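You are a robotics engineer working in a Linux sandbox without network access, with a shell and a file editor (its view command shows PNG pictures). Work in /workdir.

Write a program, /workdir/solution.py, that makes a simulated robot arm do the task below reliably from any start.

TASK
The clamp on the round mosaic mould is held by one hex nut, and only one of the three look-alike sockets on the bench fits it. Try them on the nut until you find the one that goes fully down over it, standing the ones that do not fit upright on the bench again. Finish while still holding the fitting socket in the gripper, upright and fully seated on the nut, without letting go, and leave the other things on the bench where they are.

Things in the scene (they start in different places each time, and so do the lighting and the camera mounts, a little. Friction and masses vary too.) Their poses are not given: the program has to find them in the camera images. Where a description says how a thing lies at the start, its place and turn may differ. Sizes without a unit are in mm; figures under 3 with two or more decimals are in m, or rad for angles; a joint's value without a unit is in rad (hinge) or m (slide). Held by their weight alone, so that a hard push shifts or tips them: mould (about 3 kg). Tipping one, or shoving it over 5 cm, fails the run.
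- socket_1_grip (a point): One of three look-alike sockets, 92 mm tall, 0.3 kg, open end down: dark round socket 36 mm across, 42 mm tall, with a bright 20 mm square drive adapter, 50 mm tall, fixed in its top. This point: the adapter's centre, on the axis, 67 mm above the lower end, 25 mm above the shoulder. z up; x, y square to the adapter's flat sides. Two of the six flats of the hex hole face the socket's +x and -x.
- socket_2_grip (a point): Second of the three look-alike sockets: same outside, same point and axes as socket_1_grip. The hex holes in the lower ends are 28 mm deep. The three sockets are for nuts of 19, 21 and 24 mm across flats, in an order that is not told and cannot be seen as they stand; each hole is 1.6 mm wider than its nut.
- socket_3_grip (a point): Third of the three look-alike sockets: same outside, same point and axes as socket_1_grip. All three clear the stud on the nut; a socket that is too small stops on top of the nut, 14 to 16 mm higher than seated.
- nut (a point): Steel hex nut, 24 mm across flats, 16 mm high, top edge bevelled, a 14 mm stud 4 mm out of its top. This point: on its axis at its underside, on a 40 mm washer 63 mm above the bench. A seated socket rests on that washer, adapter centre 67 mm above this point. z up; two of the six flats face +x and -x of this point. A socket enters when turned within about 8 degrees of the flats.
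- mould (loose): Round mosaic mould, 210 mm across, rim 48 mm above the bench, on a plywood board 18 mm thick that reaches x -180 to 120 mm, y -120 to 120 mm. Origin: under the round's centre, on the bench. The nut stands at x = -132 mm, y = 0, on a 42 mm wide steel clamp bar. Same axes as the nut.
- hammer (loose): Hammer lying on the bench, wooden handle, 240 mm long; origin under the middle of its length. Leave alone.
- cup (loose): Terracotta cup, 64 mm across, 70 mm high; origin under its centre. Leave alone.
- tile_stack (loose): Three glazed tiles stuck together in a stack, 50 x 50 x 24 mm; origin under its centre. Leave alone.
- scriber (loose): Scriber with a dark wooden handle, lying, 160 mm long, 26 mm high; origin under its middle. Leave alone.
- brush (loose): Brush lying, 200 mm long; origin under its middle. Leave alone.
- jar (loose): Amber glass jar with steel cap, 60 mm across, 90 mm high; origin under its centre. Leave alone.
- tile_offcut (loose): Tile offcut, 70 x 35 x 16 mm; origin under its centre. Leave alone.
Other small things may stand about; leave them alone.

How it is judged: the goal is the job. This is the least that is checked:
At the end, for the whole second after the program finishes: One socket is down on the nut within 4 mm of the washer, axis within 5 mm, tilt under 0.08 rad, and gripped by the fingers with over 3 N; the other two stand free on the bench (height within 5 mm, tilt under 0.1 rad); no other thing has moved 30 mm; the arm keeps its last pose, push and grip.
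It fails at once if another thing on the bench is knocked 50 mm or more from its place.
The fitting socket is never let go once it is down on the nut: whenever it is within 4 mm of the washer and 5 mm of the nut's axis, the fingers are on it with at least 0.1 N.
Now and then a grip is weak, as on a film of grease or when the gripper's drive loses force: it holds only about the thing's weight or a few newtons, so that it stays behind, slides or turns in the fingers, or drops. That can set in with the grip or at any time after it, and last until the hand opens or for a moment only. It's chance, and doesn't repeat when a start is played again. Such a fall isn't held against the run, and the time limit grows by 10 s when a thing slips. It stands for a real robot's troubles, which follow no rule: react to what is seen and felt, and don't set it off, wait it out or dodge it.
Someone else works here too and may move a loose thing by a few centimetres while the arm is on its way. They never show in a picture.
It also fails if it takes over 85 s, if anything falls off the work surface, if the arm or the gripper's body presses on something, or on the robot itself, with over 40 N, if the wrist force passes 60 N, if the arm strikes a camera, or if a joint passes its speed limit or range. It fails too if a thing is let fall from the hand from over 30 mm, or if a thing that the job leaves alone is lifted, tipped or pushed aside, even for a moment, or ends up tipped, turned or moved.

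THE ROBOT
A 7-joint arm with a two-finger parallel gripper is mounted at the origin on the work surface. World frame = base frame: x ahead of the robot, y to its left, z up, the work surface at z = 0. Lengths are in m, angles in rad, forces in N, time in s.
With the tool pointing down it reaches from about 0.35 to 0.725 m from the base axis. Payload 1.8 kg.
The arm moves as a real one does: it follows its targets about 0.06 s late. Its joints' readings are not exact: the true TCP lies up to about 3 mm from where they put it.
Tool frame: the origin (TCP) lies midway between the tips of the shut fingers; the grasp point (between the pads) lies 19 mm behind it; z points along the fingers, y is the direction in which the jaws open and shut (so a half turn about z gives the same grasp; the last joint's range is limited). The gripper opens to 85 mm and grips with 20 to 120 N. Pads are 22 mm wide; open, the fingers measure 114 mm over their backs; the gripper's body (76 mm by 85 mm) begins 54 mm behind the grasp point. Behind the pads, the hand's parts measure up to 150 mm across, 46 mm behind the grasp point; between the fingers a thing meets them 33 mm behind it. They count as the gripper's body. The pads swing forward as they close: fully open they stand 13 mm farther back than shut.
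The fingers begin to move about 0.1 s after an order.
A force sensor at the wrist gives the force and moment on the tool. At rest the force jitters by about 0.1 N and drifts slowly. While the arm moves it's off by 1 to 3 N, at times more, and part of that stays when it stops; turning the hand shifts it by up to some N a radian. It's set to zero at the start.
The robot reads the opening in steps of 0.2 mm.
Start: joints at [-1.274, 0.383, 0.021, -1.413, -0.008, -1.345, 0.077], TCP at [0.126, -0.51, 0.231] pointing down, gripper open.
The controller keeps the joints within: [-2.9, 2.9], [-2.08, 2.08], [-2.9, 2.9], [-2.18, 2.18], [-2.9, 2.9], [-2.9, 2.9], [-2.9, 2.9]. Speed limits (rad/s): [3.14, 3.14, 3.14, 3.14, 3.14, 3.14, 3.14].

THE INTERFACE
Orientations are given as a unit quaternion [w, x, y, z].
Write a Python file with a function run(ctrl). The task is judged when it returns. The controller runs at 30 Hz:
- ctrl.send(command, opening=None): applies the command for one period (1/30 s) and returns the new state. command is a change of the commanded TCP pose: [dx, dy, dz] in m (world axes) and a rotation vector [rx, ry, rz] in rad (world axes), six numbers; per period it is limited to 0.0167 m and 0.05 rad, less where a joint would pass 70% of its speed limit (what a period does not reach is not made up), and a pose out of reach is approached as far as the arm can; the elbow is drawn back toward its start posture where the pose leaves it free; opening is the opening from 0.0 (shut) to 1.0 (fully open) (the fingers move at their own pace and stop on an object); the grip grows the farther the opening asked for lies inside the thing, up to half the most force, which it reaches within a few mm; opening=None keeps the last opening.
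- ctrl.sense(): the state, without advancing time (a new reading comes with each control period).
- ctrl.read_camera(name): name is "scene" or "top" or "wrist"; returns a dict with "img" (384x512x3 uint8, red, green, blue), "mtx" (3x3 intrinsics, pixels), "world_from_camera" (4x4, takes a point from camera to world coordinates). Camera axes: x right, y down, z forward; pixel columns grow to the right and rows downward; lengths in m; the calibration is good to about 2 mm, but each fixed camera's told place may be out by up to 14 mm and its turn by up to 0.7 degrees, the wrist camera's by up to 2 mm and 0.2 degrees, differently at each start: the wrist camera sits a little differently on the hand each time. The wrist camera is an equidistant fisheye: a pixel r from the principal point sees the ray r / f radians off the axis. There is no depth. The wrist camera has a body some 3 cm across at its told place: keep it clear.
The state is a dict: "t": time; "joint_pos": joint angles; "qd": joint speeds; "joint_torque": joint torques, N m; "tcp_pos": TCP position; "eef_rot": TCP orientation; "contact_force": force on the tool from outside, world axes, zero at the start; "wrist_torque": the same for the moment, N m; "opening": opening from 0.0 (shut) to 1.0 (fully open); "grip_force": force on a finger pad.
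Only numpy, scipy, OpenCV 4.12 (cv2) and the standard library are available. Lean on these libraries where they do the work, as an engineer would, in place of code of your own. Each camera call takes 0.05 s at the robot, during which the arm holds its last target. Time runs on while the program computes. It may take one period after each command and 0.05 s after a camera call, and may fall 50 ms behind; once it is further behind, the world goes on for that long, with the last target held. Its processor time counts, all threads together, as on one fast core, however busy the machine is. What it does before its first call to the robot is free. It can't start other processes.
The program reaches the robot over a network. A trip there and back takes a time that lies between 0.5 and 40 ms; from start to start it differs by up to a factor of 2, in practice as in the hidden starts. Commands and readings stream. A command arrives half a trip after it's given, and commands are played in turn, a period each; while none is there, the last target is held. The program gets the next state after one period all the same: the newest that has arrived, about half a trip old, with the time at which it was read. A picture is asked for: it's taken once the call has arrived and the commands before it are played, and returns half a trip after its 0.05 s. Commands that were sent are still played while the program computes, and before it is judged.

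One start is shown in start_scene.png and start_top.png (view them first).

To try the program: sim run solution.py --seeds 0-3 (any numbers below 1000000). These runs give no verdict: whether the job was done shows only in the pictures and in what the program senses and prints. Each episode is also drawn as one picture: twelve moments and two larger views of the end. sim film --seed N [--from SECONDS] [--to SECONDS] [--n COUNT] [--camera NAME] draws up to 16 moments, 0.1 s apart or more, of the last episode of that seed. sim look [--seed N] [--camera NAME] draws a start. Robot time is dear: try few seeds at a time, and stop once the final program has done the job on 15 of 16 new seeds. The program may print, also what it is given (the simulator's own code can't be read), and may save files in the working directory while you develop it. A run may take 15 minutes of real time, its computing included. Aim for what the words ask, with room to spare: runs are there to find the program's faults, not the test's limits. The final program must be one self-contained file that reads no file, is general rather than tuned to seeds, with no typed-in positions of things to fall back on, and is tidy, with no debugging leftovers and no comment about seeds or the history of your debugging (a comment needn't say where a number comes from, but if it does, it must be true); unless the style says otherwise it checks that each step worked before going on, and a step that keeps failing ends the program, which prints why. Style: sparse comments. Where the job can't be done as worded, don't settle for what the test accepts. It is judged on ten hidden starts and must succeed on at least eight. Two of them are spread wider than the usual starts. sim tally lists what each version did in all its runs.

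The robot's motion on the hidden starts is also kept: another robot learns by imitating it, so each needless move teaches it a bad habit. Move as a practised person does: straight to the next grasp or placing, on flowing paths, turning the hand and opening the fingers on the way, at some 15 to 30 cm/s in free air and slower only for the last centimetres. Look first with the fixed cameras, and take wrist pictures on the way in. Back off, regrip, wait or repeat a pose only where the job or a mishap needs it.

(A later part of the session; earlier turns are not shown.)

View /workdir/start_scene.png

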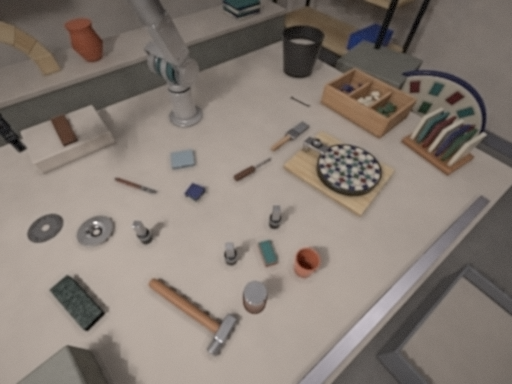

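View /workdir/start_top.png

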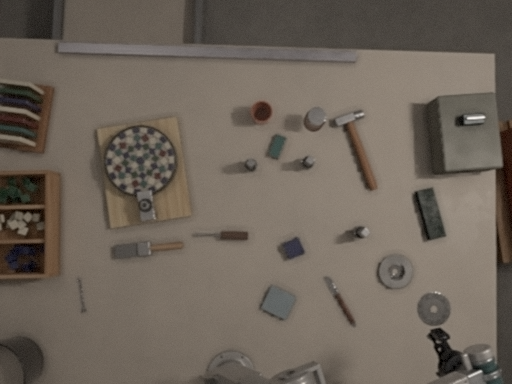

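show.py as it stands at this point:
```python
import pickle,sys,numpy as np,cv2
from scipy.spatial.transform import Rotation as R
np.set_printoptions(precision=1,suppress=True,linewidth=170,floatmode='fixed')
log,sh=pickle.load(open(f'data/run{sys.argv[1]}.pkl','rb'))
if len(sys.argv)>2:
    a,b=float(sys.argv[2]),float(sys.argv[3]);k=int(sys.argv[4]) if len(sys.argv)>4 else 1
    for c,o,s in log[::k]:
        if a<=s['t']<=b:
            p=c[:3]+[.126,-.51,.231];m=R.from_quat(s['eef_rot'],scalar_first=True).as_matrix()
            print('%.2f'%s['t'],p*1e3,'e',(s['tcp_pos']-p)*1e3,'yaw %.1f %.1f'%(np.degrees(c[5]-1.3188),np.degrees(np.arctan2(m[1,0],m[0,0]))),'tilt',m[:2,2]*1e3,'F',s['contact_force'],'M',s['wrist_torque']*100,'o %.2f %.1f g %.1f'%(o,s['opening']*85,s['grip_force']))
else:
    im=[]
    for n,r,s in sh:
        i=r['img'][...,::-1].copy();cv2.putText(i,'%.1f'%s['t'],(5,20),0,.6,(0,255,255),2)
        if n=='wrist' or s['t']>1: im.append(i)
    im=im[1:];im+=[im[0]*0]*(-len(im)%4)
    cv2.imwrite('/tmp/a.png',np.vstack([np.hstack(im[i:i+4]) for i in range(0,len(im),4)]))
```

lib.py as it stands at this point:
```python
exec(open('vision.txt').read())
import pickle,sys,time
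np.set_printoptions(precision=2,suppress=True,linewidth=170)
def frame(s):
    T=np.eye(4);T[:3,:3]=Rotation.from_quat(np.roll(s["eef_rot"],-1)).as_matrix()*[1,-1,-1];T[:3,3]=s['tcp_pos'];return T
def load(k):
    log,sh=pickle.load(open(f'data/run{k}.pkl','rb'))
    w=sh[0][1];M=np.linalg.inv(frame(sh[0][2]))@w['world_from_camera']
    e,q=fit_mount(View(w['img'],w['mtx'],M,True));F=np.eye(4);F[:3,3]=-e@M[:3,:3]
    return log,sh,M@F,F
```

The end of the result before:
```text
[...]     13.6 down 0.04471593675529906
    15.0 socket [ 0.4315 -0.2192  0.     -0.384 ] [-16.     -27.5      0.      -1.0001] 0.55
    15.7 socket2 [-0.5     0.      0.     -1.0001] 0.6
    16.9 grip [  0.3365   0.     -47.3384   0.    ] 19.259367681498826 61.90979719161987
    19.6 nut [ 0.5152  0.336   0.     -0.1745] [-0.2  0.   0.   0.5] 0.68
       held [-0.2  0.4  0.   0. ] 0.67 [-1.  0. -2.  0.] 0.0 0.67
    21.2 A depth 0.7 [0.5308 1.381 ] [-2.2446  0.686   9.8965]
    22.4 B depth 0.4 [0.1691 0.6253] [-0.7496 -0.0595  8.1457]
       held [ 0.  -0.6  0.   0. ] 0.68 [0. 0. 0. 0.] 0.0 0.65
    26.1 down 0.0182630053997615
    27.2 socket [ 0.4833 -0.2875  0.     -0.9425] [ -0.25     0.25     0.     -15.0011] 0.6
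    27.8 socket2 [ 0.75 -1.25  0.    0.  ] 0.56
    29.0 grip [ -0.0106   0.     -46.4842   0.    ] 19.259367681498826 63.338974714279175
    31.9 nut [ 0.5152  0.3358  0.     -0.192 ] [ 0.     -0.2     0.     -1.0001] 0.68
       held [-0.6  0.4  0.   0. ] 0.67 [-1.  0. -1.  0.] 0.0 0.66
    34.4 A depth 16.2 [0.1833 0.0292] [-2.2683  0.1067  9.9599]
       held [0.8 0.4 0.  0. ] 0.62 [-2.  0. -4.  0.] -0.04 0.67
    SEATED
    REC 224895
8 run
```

```bash
cd /workdir; python show.py 8 14.7 16.4 1; sim film --seed 8 --from 15 --to 16.6 --n 12 --camera wrist; sim tally
```

```text
14.71 [ 355.5 -241.7   54.9] e [ 0.7 -0.8  5.4] yaw -46.0 -46.6 tilt [ 1.6 -2.4] F [ 1.7 -0.4 -0.6] M [ 0.9 -0.2 -2.9] o 0.50 42.6 g 0.0
14.74 [ 355.5 -241.7   52.6] e [ 0.5 -0.6  4.6] yaw -46.0 -46.6 tilt [ 1.3 -2.0] F [ 1.8 -0.5 -0.5] M [-0.1 -1.2 -4.7] o 0.50 42.6 g 0.0
14.78 [ 355.5 -241.7   50.7] e [ 0.4 -0.5  3.8] yaw -46.0 -46.6 tilt [ 0.9 -1.7] F [ 1.5  0.4 -1.4] M [ 0.4 -1.1 -2.9] o 0.50 42.6 g 0.0
14.81 [ 355.5 -241.7   49.3] e [ 0.2 -0.4  3.1] yaw -46.0 -46.6 tilt [ 0.7 -1.4] F [ 1.8  0.3 -0.7] M [ 0.6 -0.1 -1.6] o 0.50 42.6 g 0.0
14.84 [ 355.5 -241.7   48.3] e [ 0.1 -0.3  2.3] yaw -46.0 -46.6 tilt [ 0.5 -1.2] F [ 1.0 -0.2 -0.9] M [ 0.8 -1.6 -3.2] o 0.50 42.6 g 0.0
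14.88 [ 355.5 -241.7   47.6] e [ 0.0 -0.3  1.7] yaw -46.0 -46.6 tilt [ 0.3 -1.1] F [ 1.2 -0.3 -1.2] M [ 0.6  0.2 -1.9] o 0.50 42.6 g 0.0
14.91 [ 355.5 -241.7   47.2] e [-0.0 -0.2  1.2] yaw -46.0 -46.6 tilt [ 0.3 -1.0] F [ 0.9 -0.4 -0.8] M [ 1.0  0.2 -3.3] o 0.10 42.6 g 0.0
14.94 [ 355.5 -241.7   47.0] e [-0.0 -0.2  0.8] yaw -46.0 -46.6 tilt [ 0.4 -0.8] F [ 1.5 -0.3 -0.1] M [ 1.7 -1.6 -3.5] o 0.10 42.6 g 0.0
14.97 [ 355.5 -241.7   47.0] e [-0.0 -0.1  0.5] yaw -46.0 -46.6 tilt [ 0.5 -0.6] F [ 1.3 -0.3  0.0] M [ 1.5 -0.3 -2.1] o 0.10 42.6 g 0.0
15.01 [ 355.5 -241.7   47.0] e [0.0 0.0 0.4] yaw -46.0 -46.5 tilt [ 0.7 -0.3] F [ 1.4 -0.4  0.3] M [ 0.5 -1.4 -1.5] o 0.10 40.0 g 0.0
15.04 [ 355.5 -241.7   47.0] e [0.1 0.1 0.3] yaw -46.0 -46.6 tilt [ 0.8 -0.1] F [ 1.6 -0.4  0.3] M [ 1.0  0.3 -2.1] o 0.10 35.5 g 0.0
15.07 [ 355.5 -241.7   47.0] e [0.0 0.3 0.1] yaw -46.0 -46.6 tilt [0.6 0.3] F [ 1.6 -0.4 -0.3] M [ 0.6 -0.6 -2.5] o 0.10 30.6 g 0.0
15.11 [ 355.5 -241.7   47.0] e [-0.0  0.3  0.1] yaw -46.0 -46.6 tilt [0.3 0.4] F [ 1.5 -0.2 -0.2] M [ 2.3  0.2 -3.5] o 0.10 25.5 g 0.0
15.14 [ 355.5 -241.7   47.0] e [-0.2  0.3 -0.0] yaw -46.0 -46.6 tilt [-0.1  0.3] F [ 1.7 -0.4 -0.0] M [ 1.1 -1.6 -2.9] o 0.10 20.5 g 0.0
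15.18 [ 355.5 -241.7   47.0] e [-0.1  0.1  0.1] yaw -46.0 -46.6 tilt [ 0.2 -0.2] F [ 2.6 -0.0  6.9] M [ 8.7 -5.3 -2.3] o 0.10 19.3 g 63.0
15.21 [ 355.5 -241.7   47.0] e [-0.1  0.1  0.1] yaw -46.0 -46.6 tilt [-0.5  0.0] F [ 1.8 -0.1  4.4] M [12.1 -6.6 -2.2] o 0.10 19.3 g 62.5
15.24 [ 355.5 -241.7   47.0] e [-0.1  0.1  0.1] yaw -46.0 -46.6 tilt [-0.7 -0.0] F [ 1.3 -0.3  4.5] M [10.1 -7.3 -3.3] o 0.10 19.3 g 62.5
15.28 [ 355.5 -241.7   47.0] e [-0.1  0.1  0.1] yaw -46.0 -46.6 tilt [-1.0 -0.0] F [1.7 0.2 5.4] M [12.3 -7.7 -3.8] o 0.10 19.3 g 62.5
15.31 [ 355.5 -241.7   47.0] e [-0.1  0.1  0.0] yaw -46.0 -46.6 tilt [-1.3  0.0] F [1.5 0.0 6.5] M [13.7 -9.1 -1.7] o 0.10 19.3 g 62.6
15.34 [ 355.5 -241.7   47.0] e [-0.1  0.1 -0.0] yaw -46.0 -46.6 tilt [-1.6 -0.2] F [1.2 0.0 5.6] M [  9.4 -10.7  -1.7] o 0.10 19.3 g 62.7
15.38 [ 355.5 -241.7   47.1] e [-0.1  0.1 -0.1] yaw -46.0 -46.6 tilt [-1.9 -0.1] F [ 1.4 -0.1  5.7] M [ 8.0 -9.0 -2.9] o 0.10 19.3 g 62.6
15.41 [ 355.5 -241.7   47.6] e [-0.1  0.1 -0.7] yaw -46.0 -46.6 tilt [-1.8 -0.0] F [1.9 0.0 3.0] M [ 3.9 -3.2 -3.7] o 0.10 19.5 g 35.9
15.44 [ 355.5 -241.7   48.6] e [-0.1  0.1 -1.9] yaw -46.0 -46.6 tilt [-1.8 -0.1] F [ 1.4 -0.4  1.8] M [ 1.2 -1.0 -1.9] o 0.10 19.7 g 26.2
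15.47 [ 355.5 -241.7   50.3] e [-0.1  0.2 -3.6] yaw -46.0 -46.7 tilt [-1.0  0.1] F [ 1.5 -0.6 -2.3] M [-3.7  1.8 -2.4] o 0.10 19.7 g 24.0
15.51 [ 355.5 -241.7   52.9] e [-0.4  0.6 -5.5] yaw -46.0 -46.8 tilt [-1.0  1.7] F [ 2.3 -0.2 -2.1] M [ -2.3 -10.9  -2.8] o 0.10 19.7 g 23.2
15.54 [ 355.5 -241.7   56.4] e [-1.5  1.2 -7.5] yaw -46.0 -46.9 tilt [-2.6  3.7] F [ 2.5  0.1 -2.4] M [  2.9 -13.8  -3.4] o 0.10 19.7 g 23.0
15.57 [ 355.5 -241.7   61.0] e [-3.1  1.8 -9.7] yaw -46.0 -46.8 tilt [-5.9  4.9] F [ 1.1  0.4 -3.4] M [ 0.6 -2.2 -3.5] o 0.10 19.7 g 23.0
15.61 [ 355.5 -241.7   66.5] e [ -4.5   2.3 -11.5] yaw -46.0 -46.8 tilt [-9.2  6.7] F [ 1.3  0.3 -3.4] M [-0.6 -0.1 -3.6] o 0.10 19.7 g 22.8
15.64 [ 355.5 -241.7   72.9] e [ -5.2   2.6 -13.1] yaw -46.0 -46.9 tilt [-10.6   8.5] F [ 1.7  0.3 -1.8] M [ 2.9 -3.6 -4.2] o 0.10 19.7 g 19.1
15.68 [ 355.5 -241.7   80.0] e [ -5.3   2.5 -14.5] yaw -46.0 -47.0 tilt [-10.4   9.4] F [ 2.4  0.9 -1.9] M [ 7.5 -8.2 -0.4] o 0.10 19.7 g 15.5
15.71 [ 355.5 -241.7   87.8] e [ -5.1   2.3 -15.6] yaw -46.0 -46.9 tilt [-10.4   8.4] F [ 2.4 -1.2 -1.3] M [ 1.6 -2.4 -3.3] o 0.10 19.7 g 12.4
15.74 [ 355.5 -241.7   96.1] e [ -4.7   2.1 -16.4] yaw -46.0 -46.8 tilt [-9.9  7.5] F [ 2.1 -0.9 -2.0] M [-1.3  0.3 -4.6] o 0.10 19.7 g 9.7
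15.78 [ 355.6 -241.5  104.5] e [ -4.6   1.7 -16.8] yaw -46.0 -46.8 tilt [-9.4  6.8] F [ 2.6 -1.8 -3.1] M [-1.9  1.4 -2.3] o 0.10 19.3 g 13.8
15.81 [ 355.6 -241.2  112.9] e [ -4.6   1.1 -16.8] yaw -45.9 -46.8 tilt [-8.9  6.4] F [ 1.6 -1.2  0.1] M [ 0.3 -0.0 -2.2] o 0.10 15.8 g 0.0
15.84 [ 355.8 -240.5  121.2] e [ -4.5   0.3 -16.4] yaw -45.7 -46.7 tilt [-8.2  5.4] F [ 1.0 -1.4 -0.4] M [-0.6 -0.9 -2.0] o 0.10 10.5 g 0.0
15.88 [ 356.1 -239.5  129.0] e [ -4.2  -0.6 -15.7] yaw -45.5 -46.7 tilt [-6.5  4.8] F [ 2.4 -0.9  0.6] M [-0.3 -1.0 -2.6] o 0.10 8.8 g 0.0
15.91 [ 356.4 -238.1  136.1] e [ -4.1  -1.9 -14.7] yaw -45.3 -46.6 tilt [-4.7  3.5] F [ 2.6 -0.8  0.3] M [ 0.9 -1.1 -4.4] o 0.10 8.6 g 0.0
15.94 [ 356.9 -236.2  142.5] e [ -4.3  -3.7 -13.3] yaw -44.9 -46.4 tilt [-3.9  1.3] F [ 2.4 -1.3  0.8] M [-2.3 -2.9 -2.4] o 0.10 8.6 g 0.0
15.97 [ 357.5 -233.7  148.0] e [ -4.9  -5.4 -11.6] yaw -44.4 -46.0 tilt [-4.4 -0.5] F [ 1.3 -1.9 -0.3] M [-5.5  1.1 -4.6] o 0.10 8.6 g 0.0
16.01 [ 358.3 -230.7  152.6] e [-5.3 -6.6 -9.9] yaw -43.8 -45.7 tilt [-4.1 -0.7] F [ 1.3 -1.7 -0.1] M [-5.0  0.8 -1.7] o 0.10 8.6 g 0.0
16.04 [ 359.2 -227.2  156.1] e [-5.4 -7.5 -8.2] yaw -43.0 -45.2 tilt [-3.5 -0.3] F [ 0.8 -1.8  1.2] M [-4.3 -0.6 -2.1] o 0.10 8.6 g 0.0
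16.07 [ 360.2 -223.0  158.7] e [-5.5 -8.3 -6.6] yaw -42.2 -44.6 tilt [-3.1  0.1] F [ 1.4 -1.2  0.8] M [-2.0  0.6 -2.3] o 0.10 8.6 g 0.0
16.11 [ 361.5 -218.2  160.4] e [-5.7 -9.4 -5.0] yaw -41.2 -43.8 tilt [-3.3 -0.1] F [ 0.9 -0.4  0.6] M [-2.7  2.1 -4.3] o 0.10 8.6 g 0.0
16.14 [ 362.8 -212.8  161.4] e [ -5.8 -10.4  -3.4] yaw -40.1 -42.9 tilt [-3.5 -0.2] F [ 1.0 -0.6 -0.4] M [-4.3  4.3 -3.0] o 0.10 8.6 g 0.0
16.18 [ 364.3 -206.8  161.9] e [ -5.5 -11.3  -1.5] yaw -38.9 -41.8 tilt [-3.7  0.5] F [ 1.7 -0.9 -0.4] M [-3.8  2.3 -3.9] o 0.10 8.6 g 0.0
16.21 [ 366.0 -200.2  162.0] e [ -4.8 -12.2   0.1] yaw -37.6 -40.6 tilt [-2.5  0.1] F [ 2.0 -1.2  1.1] M [-2.7  0.7 -2.9] o 0.10 8.6 g 0.0
16.24 [ 367.8 -193.2  162.0] e [ -3.7 -13.2   0.8] yaw -36.1 -39.3 tilt [ 0.5 -0.9] F [ 2.0 -1.6  0.8] M [-2.4  0.8 -2.5] o 0.10 8.6 g 0.0
16.27 [ 369.7 -185.6  162.0] e [ -2.6 -14.1   1.0] yaw -34.6 -37.9 tilt [ 3.5 -1.9] F [ 3.8 -1.5 -0.5] M [-10.6 -14.9  -2.5] o 0.10 8.6 g 0.0
16.31 [ 371.7 -177.7  162.0] e [ -2.9 -14.2   0.9] yaw -33.0 -36.4 tilt [ 2.4 -0.9] F [ 1.8 -0.9 -0.5] M [-3.9 -0.7 -2.3] o 0.10 8.6 g 0.0
16.34 [ 373.8 -169.4  162.0] e [ -3.1 -14.2   0.8] yaw -31.3 -34.9 tilt [1.9 0.7] F [ 2.7 -0.4 -0.1] M [-0.7 -0.7 -3.3] o 0.10 8.6 g 0.0
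16.38 [ 375.9 -160.9  162.0] e [ -3.3 -14.4   0.8] yaw -29.6 -33.2 tilt [1.2 0.8] F [ 3.0 -0.2  0.1] M [-0.3  0.2 -3.5] o 0.10 8.6 g 0.0
picture: /workdir/pics/part_0_8.png
version 1, grab.py: 1 runs, on seeds 0; peak wrist force 0 N, highest fall 0 mm, largest shift of a thing to be left alone 0 mm
version 2, grab.py: 8 runs, on seeds 0-7; peak wrist force 0 N, highest fall 0 mm, largest shift of a thing to be left alone 0 mm
version 3, ex1.py: 1 runs, on seeds 0; peak wrist force 5 N, highest fall 0 mm, largest shift of a thing to be left alone 0 mm
version 4, dev.py: 1 runs, on seeds 1; peak wrist force 18 N, highest fall 0 mm, largest shift of a thing to be left alone 0 mm
version 5, dev.py: 4 runs, on seeds 2-5; peak wrist force 10 N, highest fall 0 mm, largest shift of a thing to be left alone 0 mm
version 6, dev.py: 8 runs, on seeds 6-13; peak wrist force 10 N, highest fall 0 mm, largest shift of a thing to be left alone 0 mm
The program as it stands hasn't run.
```

View /workdir/pics/part_0_8.png

```bash
cd /workdir; python - <<'E'
exec(open('lib.py').read())
for k in range(1,14):
    log,sh=pickle.load(open(f'data/run{k}.pkl','rb'))
    g=np.array([(s['t'],s['grip_force'],s['opening']*85,o) for c,o,s in log])
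    on=(g[:,3]<.2); on=np.array([on[max(i-12,0):i+1].all() for i in range(len(on))])
    print(k,g[on,1].min(),g[on,1].max(),g[on,2].min(),g[on,2].max(), np.abs(np.diff(g[:,1]))[on[1:]].max())
    if k in(8,9,13,2):
        t={8:2.0,9:2.6,13:1.7,2:13.2}[k];print('  tcp at move',log[np.argmin(abs(g[:,0]-t))][2]['tcp_pos']*1e3)
E
```

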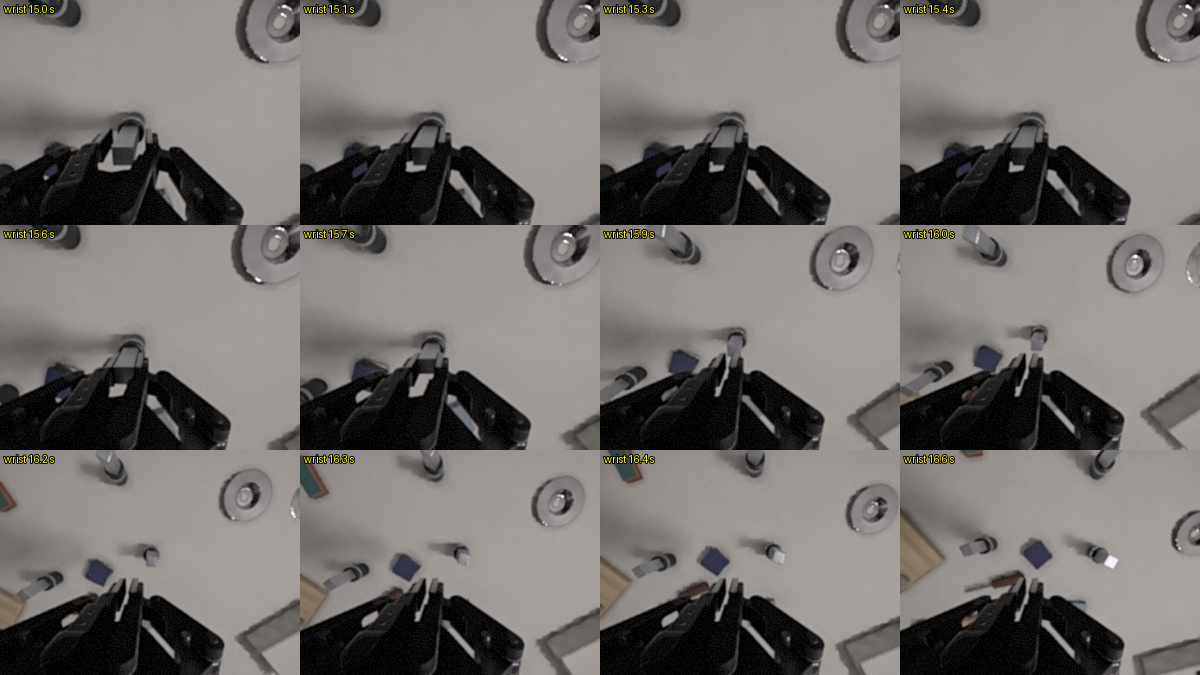

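```text
1 61.148775815963745 64.53153491020203 19.259367681498826 19.259367681498826 1.0879217879846692
2 60.2545702457428 62.97335743904114 19.259367681498826 19.259367681498826 1.382453441619873
  tcp at move [ 515.15 -158.36  139.91]
3 60.278253494761884 62.96899437904358 19.259367681498826 19.473360655737704 0.8781194686889648
4 61.798603534698486 63.21449875831604 19.259367681498826 19.259367681498826 0.6424319744110107
5 60.49896955490112 61.71132445335388 19.259367681498826 19.259367681498826 0.8559894561767578
6 61.267958879470825 63.05825114250183 19.259367681498826 19.259367681498826 0.6125342845916748
7 60.67847013473511 62.97962665557861 19.259367681498826 19.259367681498826 0.8135819435119629
8 0.0 62.660486698150635 8.559718969555036 19.68735362997658 26.781383156776428
  tcp at move [ 313.51 -227.04  177.35]
9 59.78407043963671 63.671722412109375 19.259367681498826 19.68735362997658 0.6835663318634033
  tcp at move [ 443.67 -124.81  153.37]
10 60.755964517593384 62.86874771118164 19.259367681498826 19.259367681498826 0.9882223606109619
11 61.902891397476196 63.24817657470703 19.259367681498826 19.259367681498826 0.6016802787780762
12 60.823187828063965 62.64461874961853 19.259367681498826 19.259367681498826 0.9363162517547607
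13 60.670716762542725 63.47811698913574 19.259367681498826 19.259367681498826 1.6770708560943604
  tcp at move [ 317.42 -346.76  192.19]
```

```bash
cd /workdir; cat > t5.py <<'E'
exec(open('lib.py').read())
import io,contextlib
rng=np.random.default_rng(0)
def dark(v,p):
    eye=(v.eye-p[:3])@rz(p[3])
    sh=clear_of(circle(.015,SHOULDER_Z,24),eye,.013,SHOULDER_Z,SOCKET_H)[:,:3]@rz(p[3]).T+p[:3]
    return np.median(v.sample(sh))/np.median(v.sample(ring(.04,.02)+p[:3]))
T=[];Fa=[];H=[];NF=[]
for k in range(2,14):
    log,sh,M,F=load(k)
    for n,w,s in sh[3:]:
        v=View(w['img'],w['mtx'],w['world_from_camera']@F,True)
        if s['opening']>.4:
            p,q=fit_socket(v,np.r_[s['tcp_pos'][:2],0,0],.06,[]);T.append((q,dark(v,p)))
            for i in range(2):
                pr=np.r_[p[:2]+rng.uniform(-.07,.07,2),0,0]
                p2,q2=fit_socket(v,pr,.06,[p])
                Fa.append((q2,dark(v,p2),k,s['t'],np.linalg.norm(p2[:2]-p[:2])))
            NF.append(fit_nut(v,p,.06)[1])
        elif s['grip_force']>50 and s['tcp_pos'][2]>.15:
            r=[]
            for dz in (0,.004,.008,.015,.025):
                with contextlib.redirect_stdout(io.StringIO()): h,t,q=fit_held(v.placed(M),np.array([0,0,-.047+dz,0]))
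                r.append('%5.1f %5.2f %.2f'%(h[2]*1e3+47,t,q))
            print(k,' | '.join(r))
T=np.array(T);Fa=np.array(Fa);print(T.min(0),T.max(0));print(Fa[np.argsort(-Fa[:,0])][:40]);print(max(NF))
E
python t5.py
```

```text
2   0.0  0.00 0.61 |   3.0  0.04 0.63 |   3.0  0.04 0.63 |   3.0  0.04 0.63 |   3.0  0.04 0.63
2   0.0  0.00 0.65 |   4.0  0.04 0.65 |   4.0  0.04 0.65 |   4.0  0.04 0.65 |   4.0  0.04 0.65
3   0.0  0.00 0.62 |   3.0  0.04 0.65 |   8.0  0.00 0.55 |   3.0  0.04 0.65 |   3.0  0.04 0.65
3   0.0  0.00 0.64 |   2.0  0.04 0.66 |   2.0  0.04 0.66 |   2.0  0.04 0.66 |   2.0  0.04 0.66
3   0.0  0.00 0.56 |   4.0  0.00 0.47 |   8.0  0.00 0.49 |   0.0  0.00 0.51 |   0.0  0.00 0.51
4   0.0  0.00 0.65 |   4.0  0.00 0.57 |  -3.0  0.00 0.65 |  -1.0  0.00 0.65 |  -1.0  0.00 0.65
5   0.0  0.00 0.64 |  -3.0  0.00 0.65 |  -3.0  0.00 0.65 |  -3.0  0.00 0.65 |  -3.0  0.00 0.65
6   0.0  0.00 0.66 |  -2.0  0.00 0.68 |  -2.0  0.00 0.68 |  -2.0  0.00 0.68 |  -2.0  0.00 0.68
6   0.0  0.00 0.65 |  -2.0  0.00 0.68 |   8.0  0.00 0.59 |  -2.0  0.00 0.68 |  -2.0  0.00 0.68
7   0.0  0.00 0.61 |   4.0  0.00 0.54 |   8.0  0.00 0.57 |   1.0  0.00 0.61 |   1.0  0.00 0.61
7   0.0  0.00 0.58 |   4.0  0.00 0.56 |   8.0  0.00 0.61 |   6.0  0.00 0.61 |   4.0  0.04 0.61
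7   0.0  0.00 0.62 |   4.0  0.00 0.52 |   8.0  0.00 0.57 |   4.0  0.04 0.61 |   4.0  0.04 0.61
8   0.0  0.00 0.65 |   4.0  0.00 0.56 |   8.0  0.00 0.54 |   0.0  0.00 0.64 |   0.0  0.00 0.63
9   0.0  0.00 0.66 |  -1.0  0.00 0.67 |  -1.0  0.00 0.67 |  -1.0  0.00 0.67 |  -1.0  0.00 0.67
9   0.0  0.00 0.64 |  -1.0  0.00 0.63 |  -1.0  0.00 0.63 |  -1.0  0.00 0.63 |  -1.0  0.00 0.63
9   0.0  0.00 0.68 |  -1.0  0.00 0.67 |  -1.0  0.00 0.67 |  -1.0  0.00 0.67 |  -1.0  0.00 0.67
10   0.0  0.00 0.64 |  -3.0  0.00 0.64 |   8.0  0.00 0.57 |   5.0  0.04 0.64 |   5.0  0.04 0.64
10   0.0  0.00 0.64 |   4.0  0.00 0.55 |   8.0  0.00 0.57 |  -3.0  0.00 0.65 |  -3.0  0.00 0.65
10   0.0  0.00 0.59 |   4.0  0.00 0.53 |   8.0  0.00 0.53 |   4.0  0.04 0.61 |   4.0  0.04 0.61
11   0.0  0.00 0.65 |  -2.0  0.00 0.68 |  -2.0  0.00 0.68 |  -2.0  0.00 0.68 |  -2.0  0.00 0.68
12   0.0  0.00 0.62 |   4.0  0.00 0.55 |   8.0  0.00 0.56 |  -1.0  0.00 0.61 |  -1.0  0.00 0.61
12   0.0  0.00 0.68 |   0.0  0.00 0.66 |   8.0  0.00 0.58 |   0.0  0.00 0.66 |   0.0  0.00 0.66
12   0.0  0.00 0.65 |   4.0  0.00 0.54 |   8.0  0.00 0.61 |   0.0  0.00 0.63 |   0.0  0.00 0.63
13   0.0  0.00 0.62 |   4.0  0.00 0.53 |   8.0  0.00 0.53 |   0.0  0.00 0.61 |   0.0  0.00 0.61
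13   0.0  0.00 0.66 |  -1.0  0.00 0.67 |   8.0  0.00 0.58 |  -1.0  0.00 0.67 |  -1.0  0.00 0.67
13   0.0  0.00 0.67 |   4.0  0.00 0.59 |   8.0  0.00 0.59 |   0.0  0.00 0.67 |   0.0  0.00 0.67
[0.52 0.17] [0.67 0.4 ]
[[ 0.69  0.52  4.    2.83  0.13]
 [ 0.63  0.3   6.   13.23  0.08]
 [ 0.62  0.23  6.   13.86  0.08]
 [ 0.62  0.22  7.   25.68  0.1 ]
 [ 0.62  0.24  6.   13.86  0.08]
 [ 0.6   0.32 13.   27.24  0.09]
 [ 0.6   0.28  2.    2.92  0.13]
 [ 0.59  0.25  7.   14.02  0.1 ]
 [ 0.58  0.23  7.   14.02  0.1 ]
 [ 0.58  0.28  7.   14.65  0.1 ]
 [ 0.58  0.32  6.    2.72  0.09]
 [ 0.57  0.36  6.    3.35  0.09]
 [ 0.48  0.07 12.   13.84  0.13]
 [ 0.46  0.13  3.    3.02  0.08]
 [ 0.45  0.43  8.   14.21  0.12]
 [ 0.44  0.08  3.   27.61  0.11]
 [ 0.43  0.12  7.   14.65  0.08]
 [ 0.43  0.17 12.    3.75  0.09]
 [ 0.42  0.18 12.    3.75  0.09]
 [ 0.42  0.98 10.   25.1   0.1 ]
 [ 0.41  0.93 12.   13.84  0.07]
 [ 0.41  1.63  8.    2.92  0.1 ]
 [ 0.41  0.5   2.   13.57  0.12]
 [ 0.41  0.95  9.    3.62  0.12]
 [ 0.4   0.47 11.    2.87  0.08]
 [ 0.4   0.41 13.   15.74  0.13]
 [ 0.4   0.23 13.   27.88  0.09]
 [ 0.4   0.32  8.    3.56  0.09]
 [ 0.4   1.04  7.   25.05  0.06]
 [ 0.4   0.35  6.    3.35  0.09]
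 [ 0.39  0.29  9.   28.02  0.08]
 [ 0.38  0.23  8.   13.57  0.11]
 [ 0.38  1.36 10.    2.96  0.14]
 [ 0.38  1.05 10.   13.84  0.03]
 [ 0.38  0.42  6.    2.72  0.09]
 [ 0.38  0.28  7.    3.78  0.09]
 [ 0.38  0.39 10.    3.59  0.13]
 [ 0.38  0.35  7.   25.68  0.08]
 [ 0.38  0.25  9.   14.96  0.09]
 [ 0.37  0.63 12.   14.78  0.1 ]]
0.3596673309803009
```

```bash
cd /workdir; cat > t6.py <<'E'
exec(open('lib.py').read())
from scipy.optimize import least_squares
Q=[];P=[]
for k in range(2,14):
    log,sh=pickle.load(open(f'data/run{k}.pkl','rb'))
    for c,o,s in log[::15]: Q.append(s['joint_pos']);P.append(frame(s))
Q=np.array(Q);P=np.array(P);print(Q.min(0),Q.max(0))
def fk(q,L):
    R=np.tile(np.eye(3),(len(q),1,1));p=np.zeros((len(q),3))
    for i,(ax,sg) in enumerate(zip('zyzyzyz',(1,1,1,-1,1,-1,1))):
        R=R@Rotation.from_euler(ax,sg*q[:,i:i+1]).as_matrix()
        if i in(0,2,4,6): p=p+R[:,:,2]*L[i//2]
    return p,R
r=least_squares(lambda L:(fk(Q,L)[0]-P[:,:3,3]).ravel(),[.3,.4,.4,.2]);print(r.x*1e3,np.abs(r.fun).max(),fk(Q,r.x)[1][0],P[0])
h,a,b,d=r.x
for z in (.047,.11,.14,.162,.24):
    dz=z+d-h;print(z,1e3*np.sqrt(a*a+b*b+2*a*b*np.cos(2.18)-dz*dz),1e3*np.sqrt((a+b)**2-dz*dz))
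E
python t6.py
```

```text
[-1.27  0.1  -0.34 -1.98 -0.23 -1.42 -1.24] [ 0.69  0.92  0.38 -0.87  0.12 -0.77  1.74]
[-479.61  465.21  360.22 -358.47] 0.04330385239463935 [[-0.25  0.97  0.01]
 [ 0.97  0.25  0.01]
 [ 0.01  0.01 -1.  ]] [[ 0.25  0.97 -0.01  0.13]
 [-0.97  0.25 -0.01 -0.51]
 [-0.01  0.01  1.    0.23]
 [ 0.    0.    0.    1.  ]]
0.047 355.14075181561634 808.1241233271627
0.11 317.75713192588796 792.4072437786648
0.14 293.59981717760127 783.0328842072055
0.162 272.44530032373046 775.3490096541182
0.24 154.82800727442697 742.2340311112824
```

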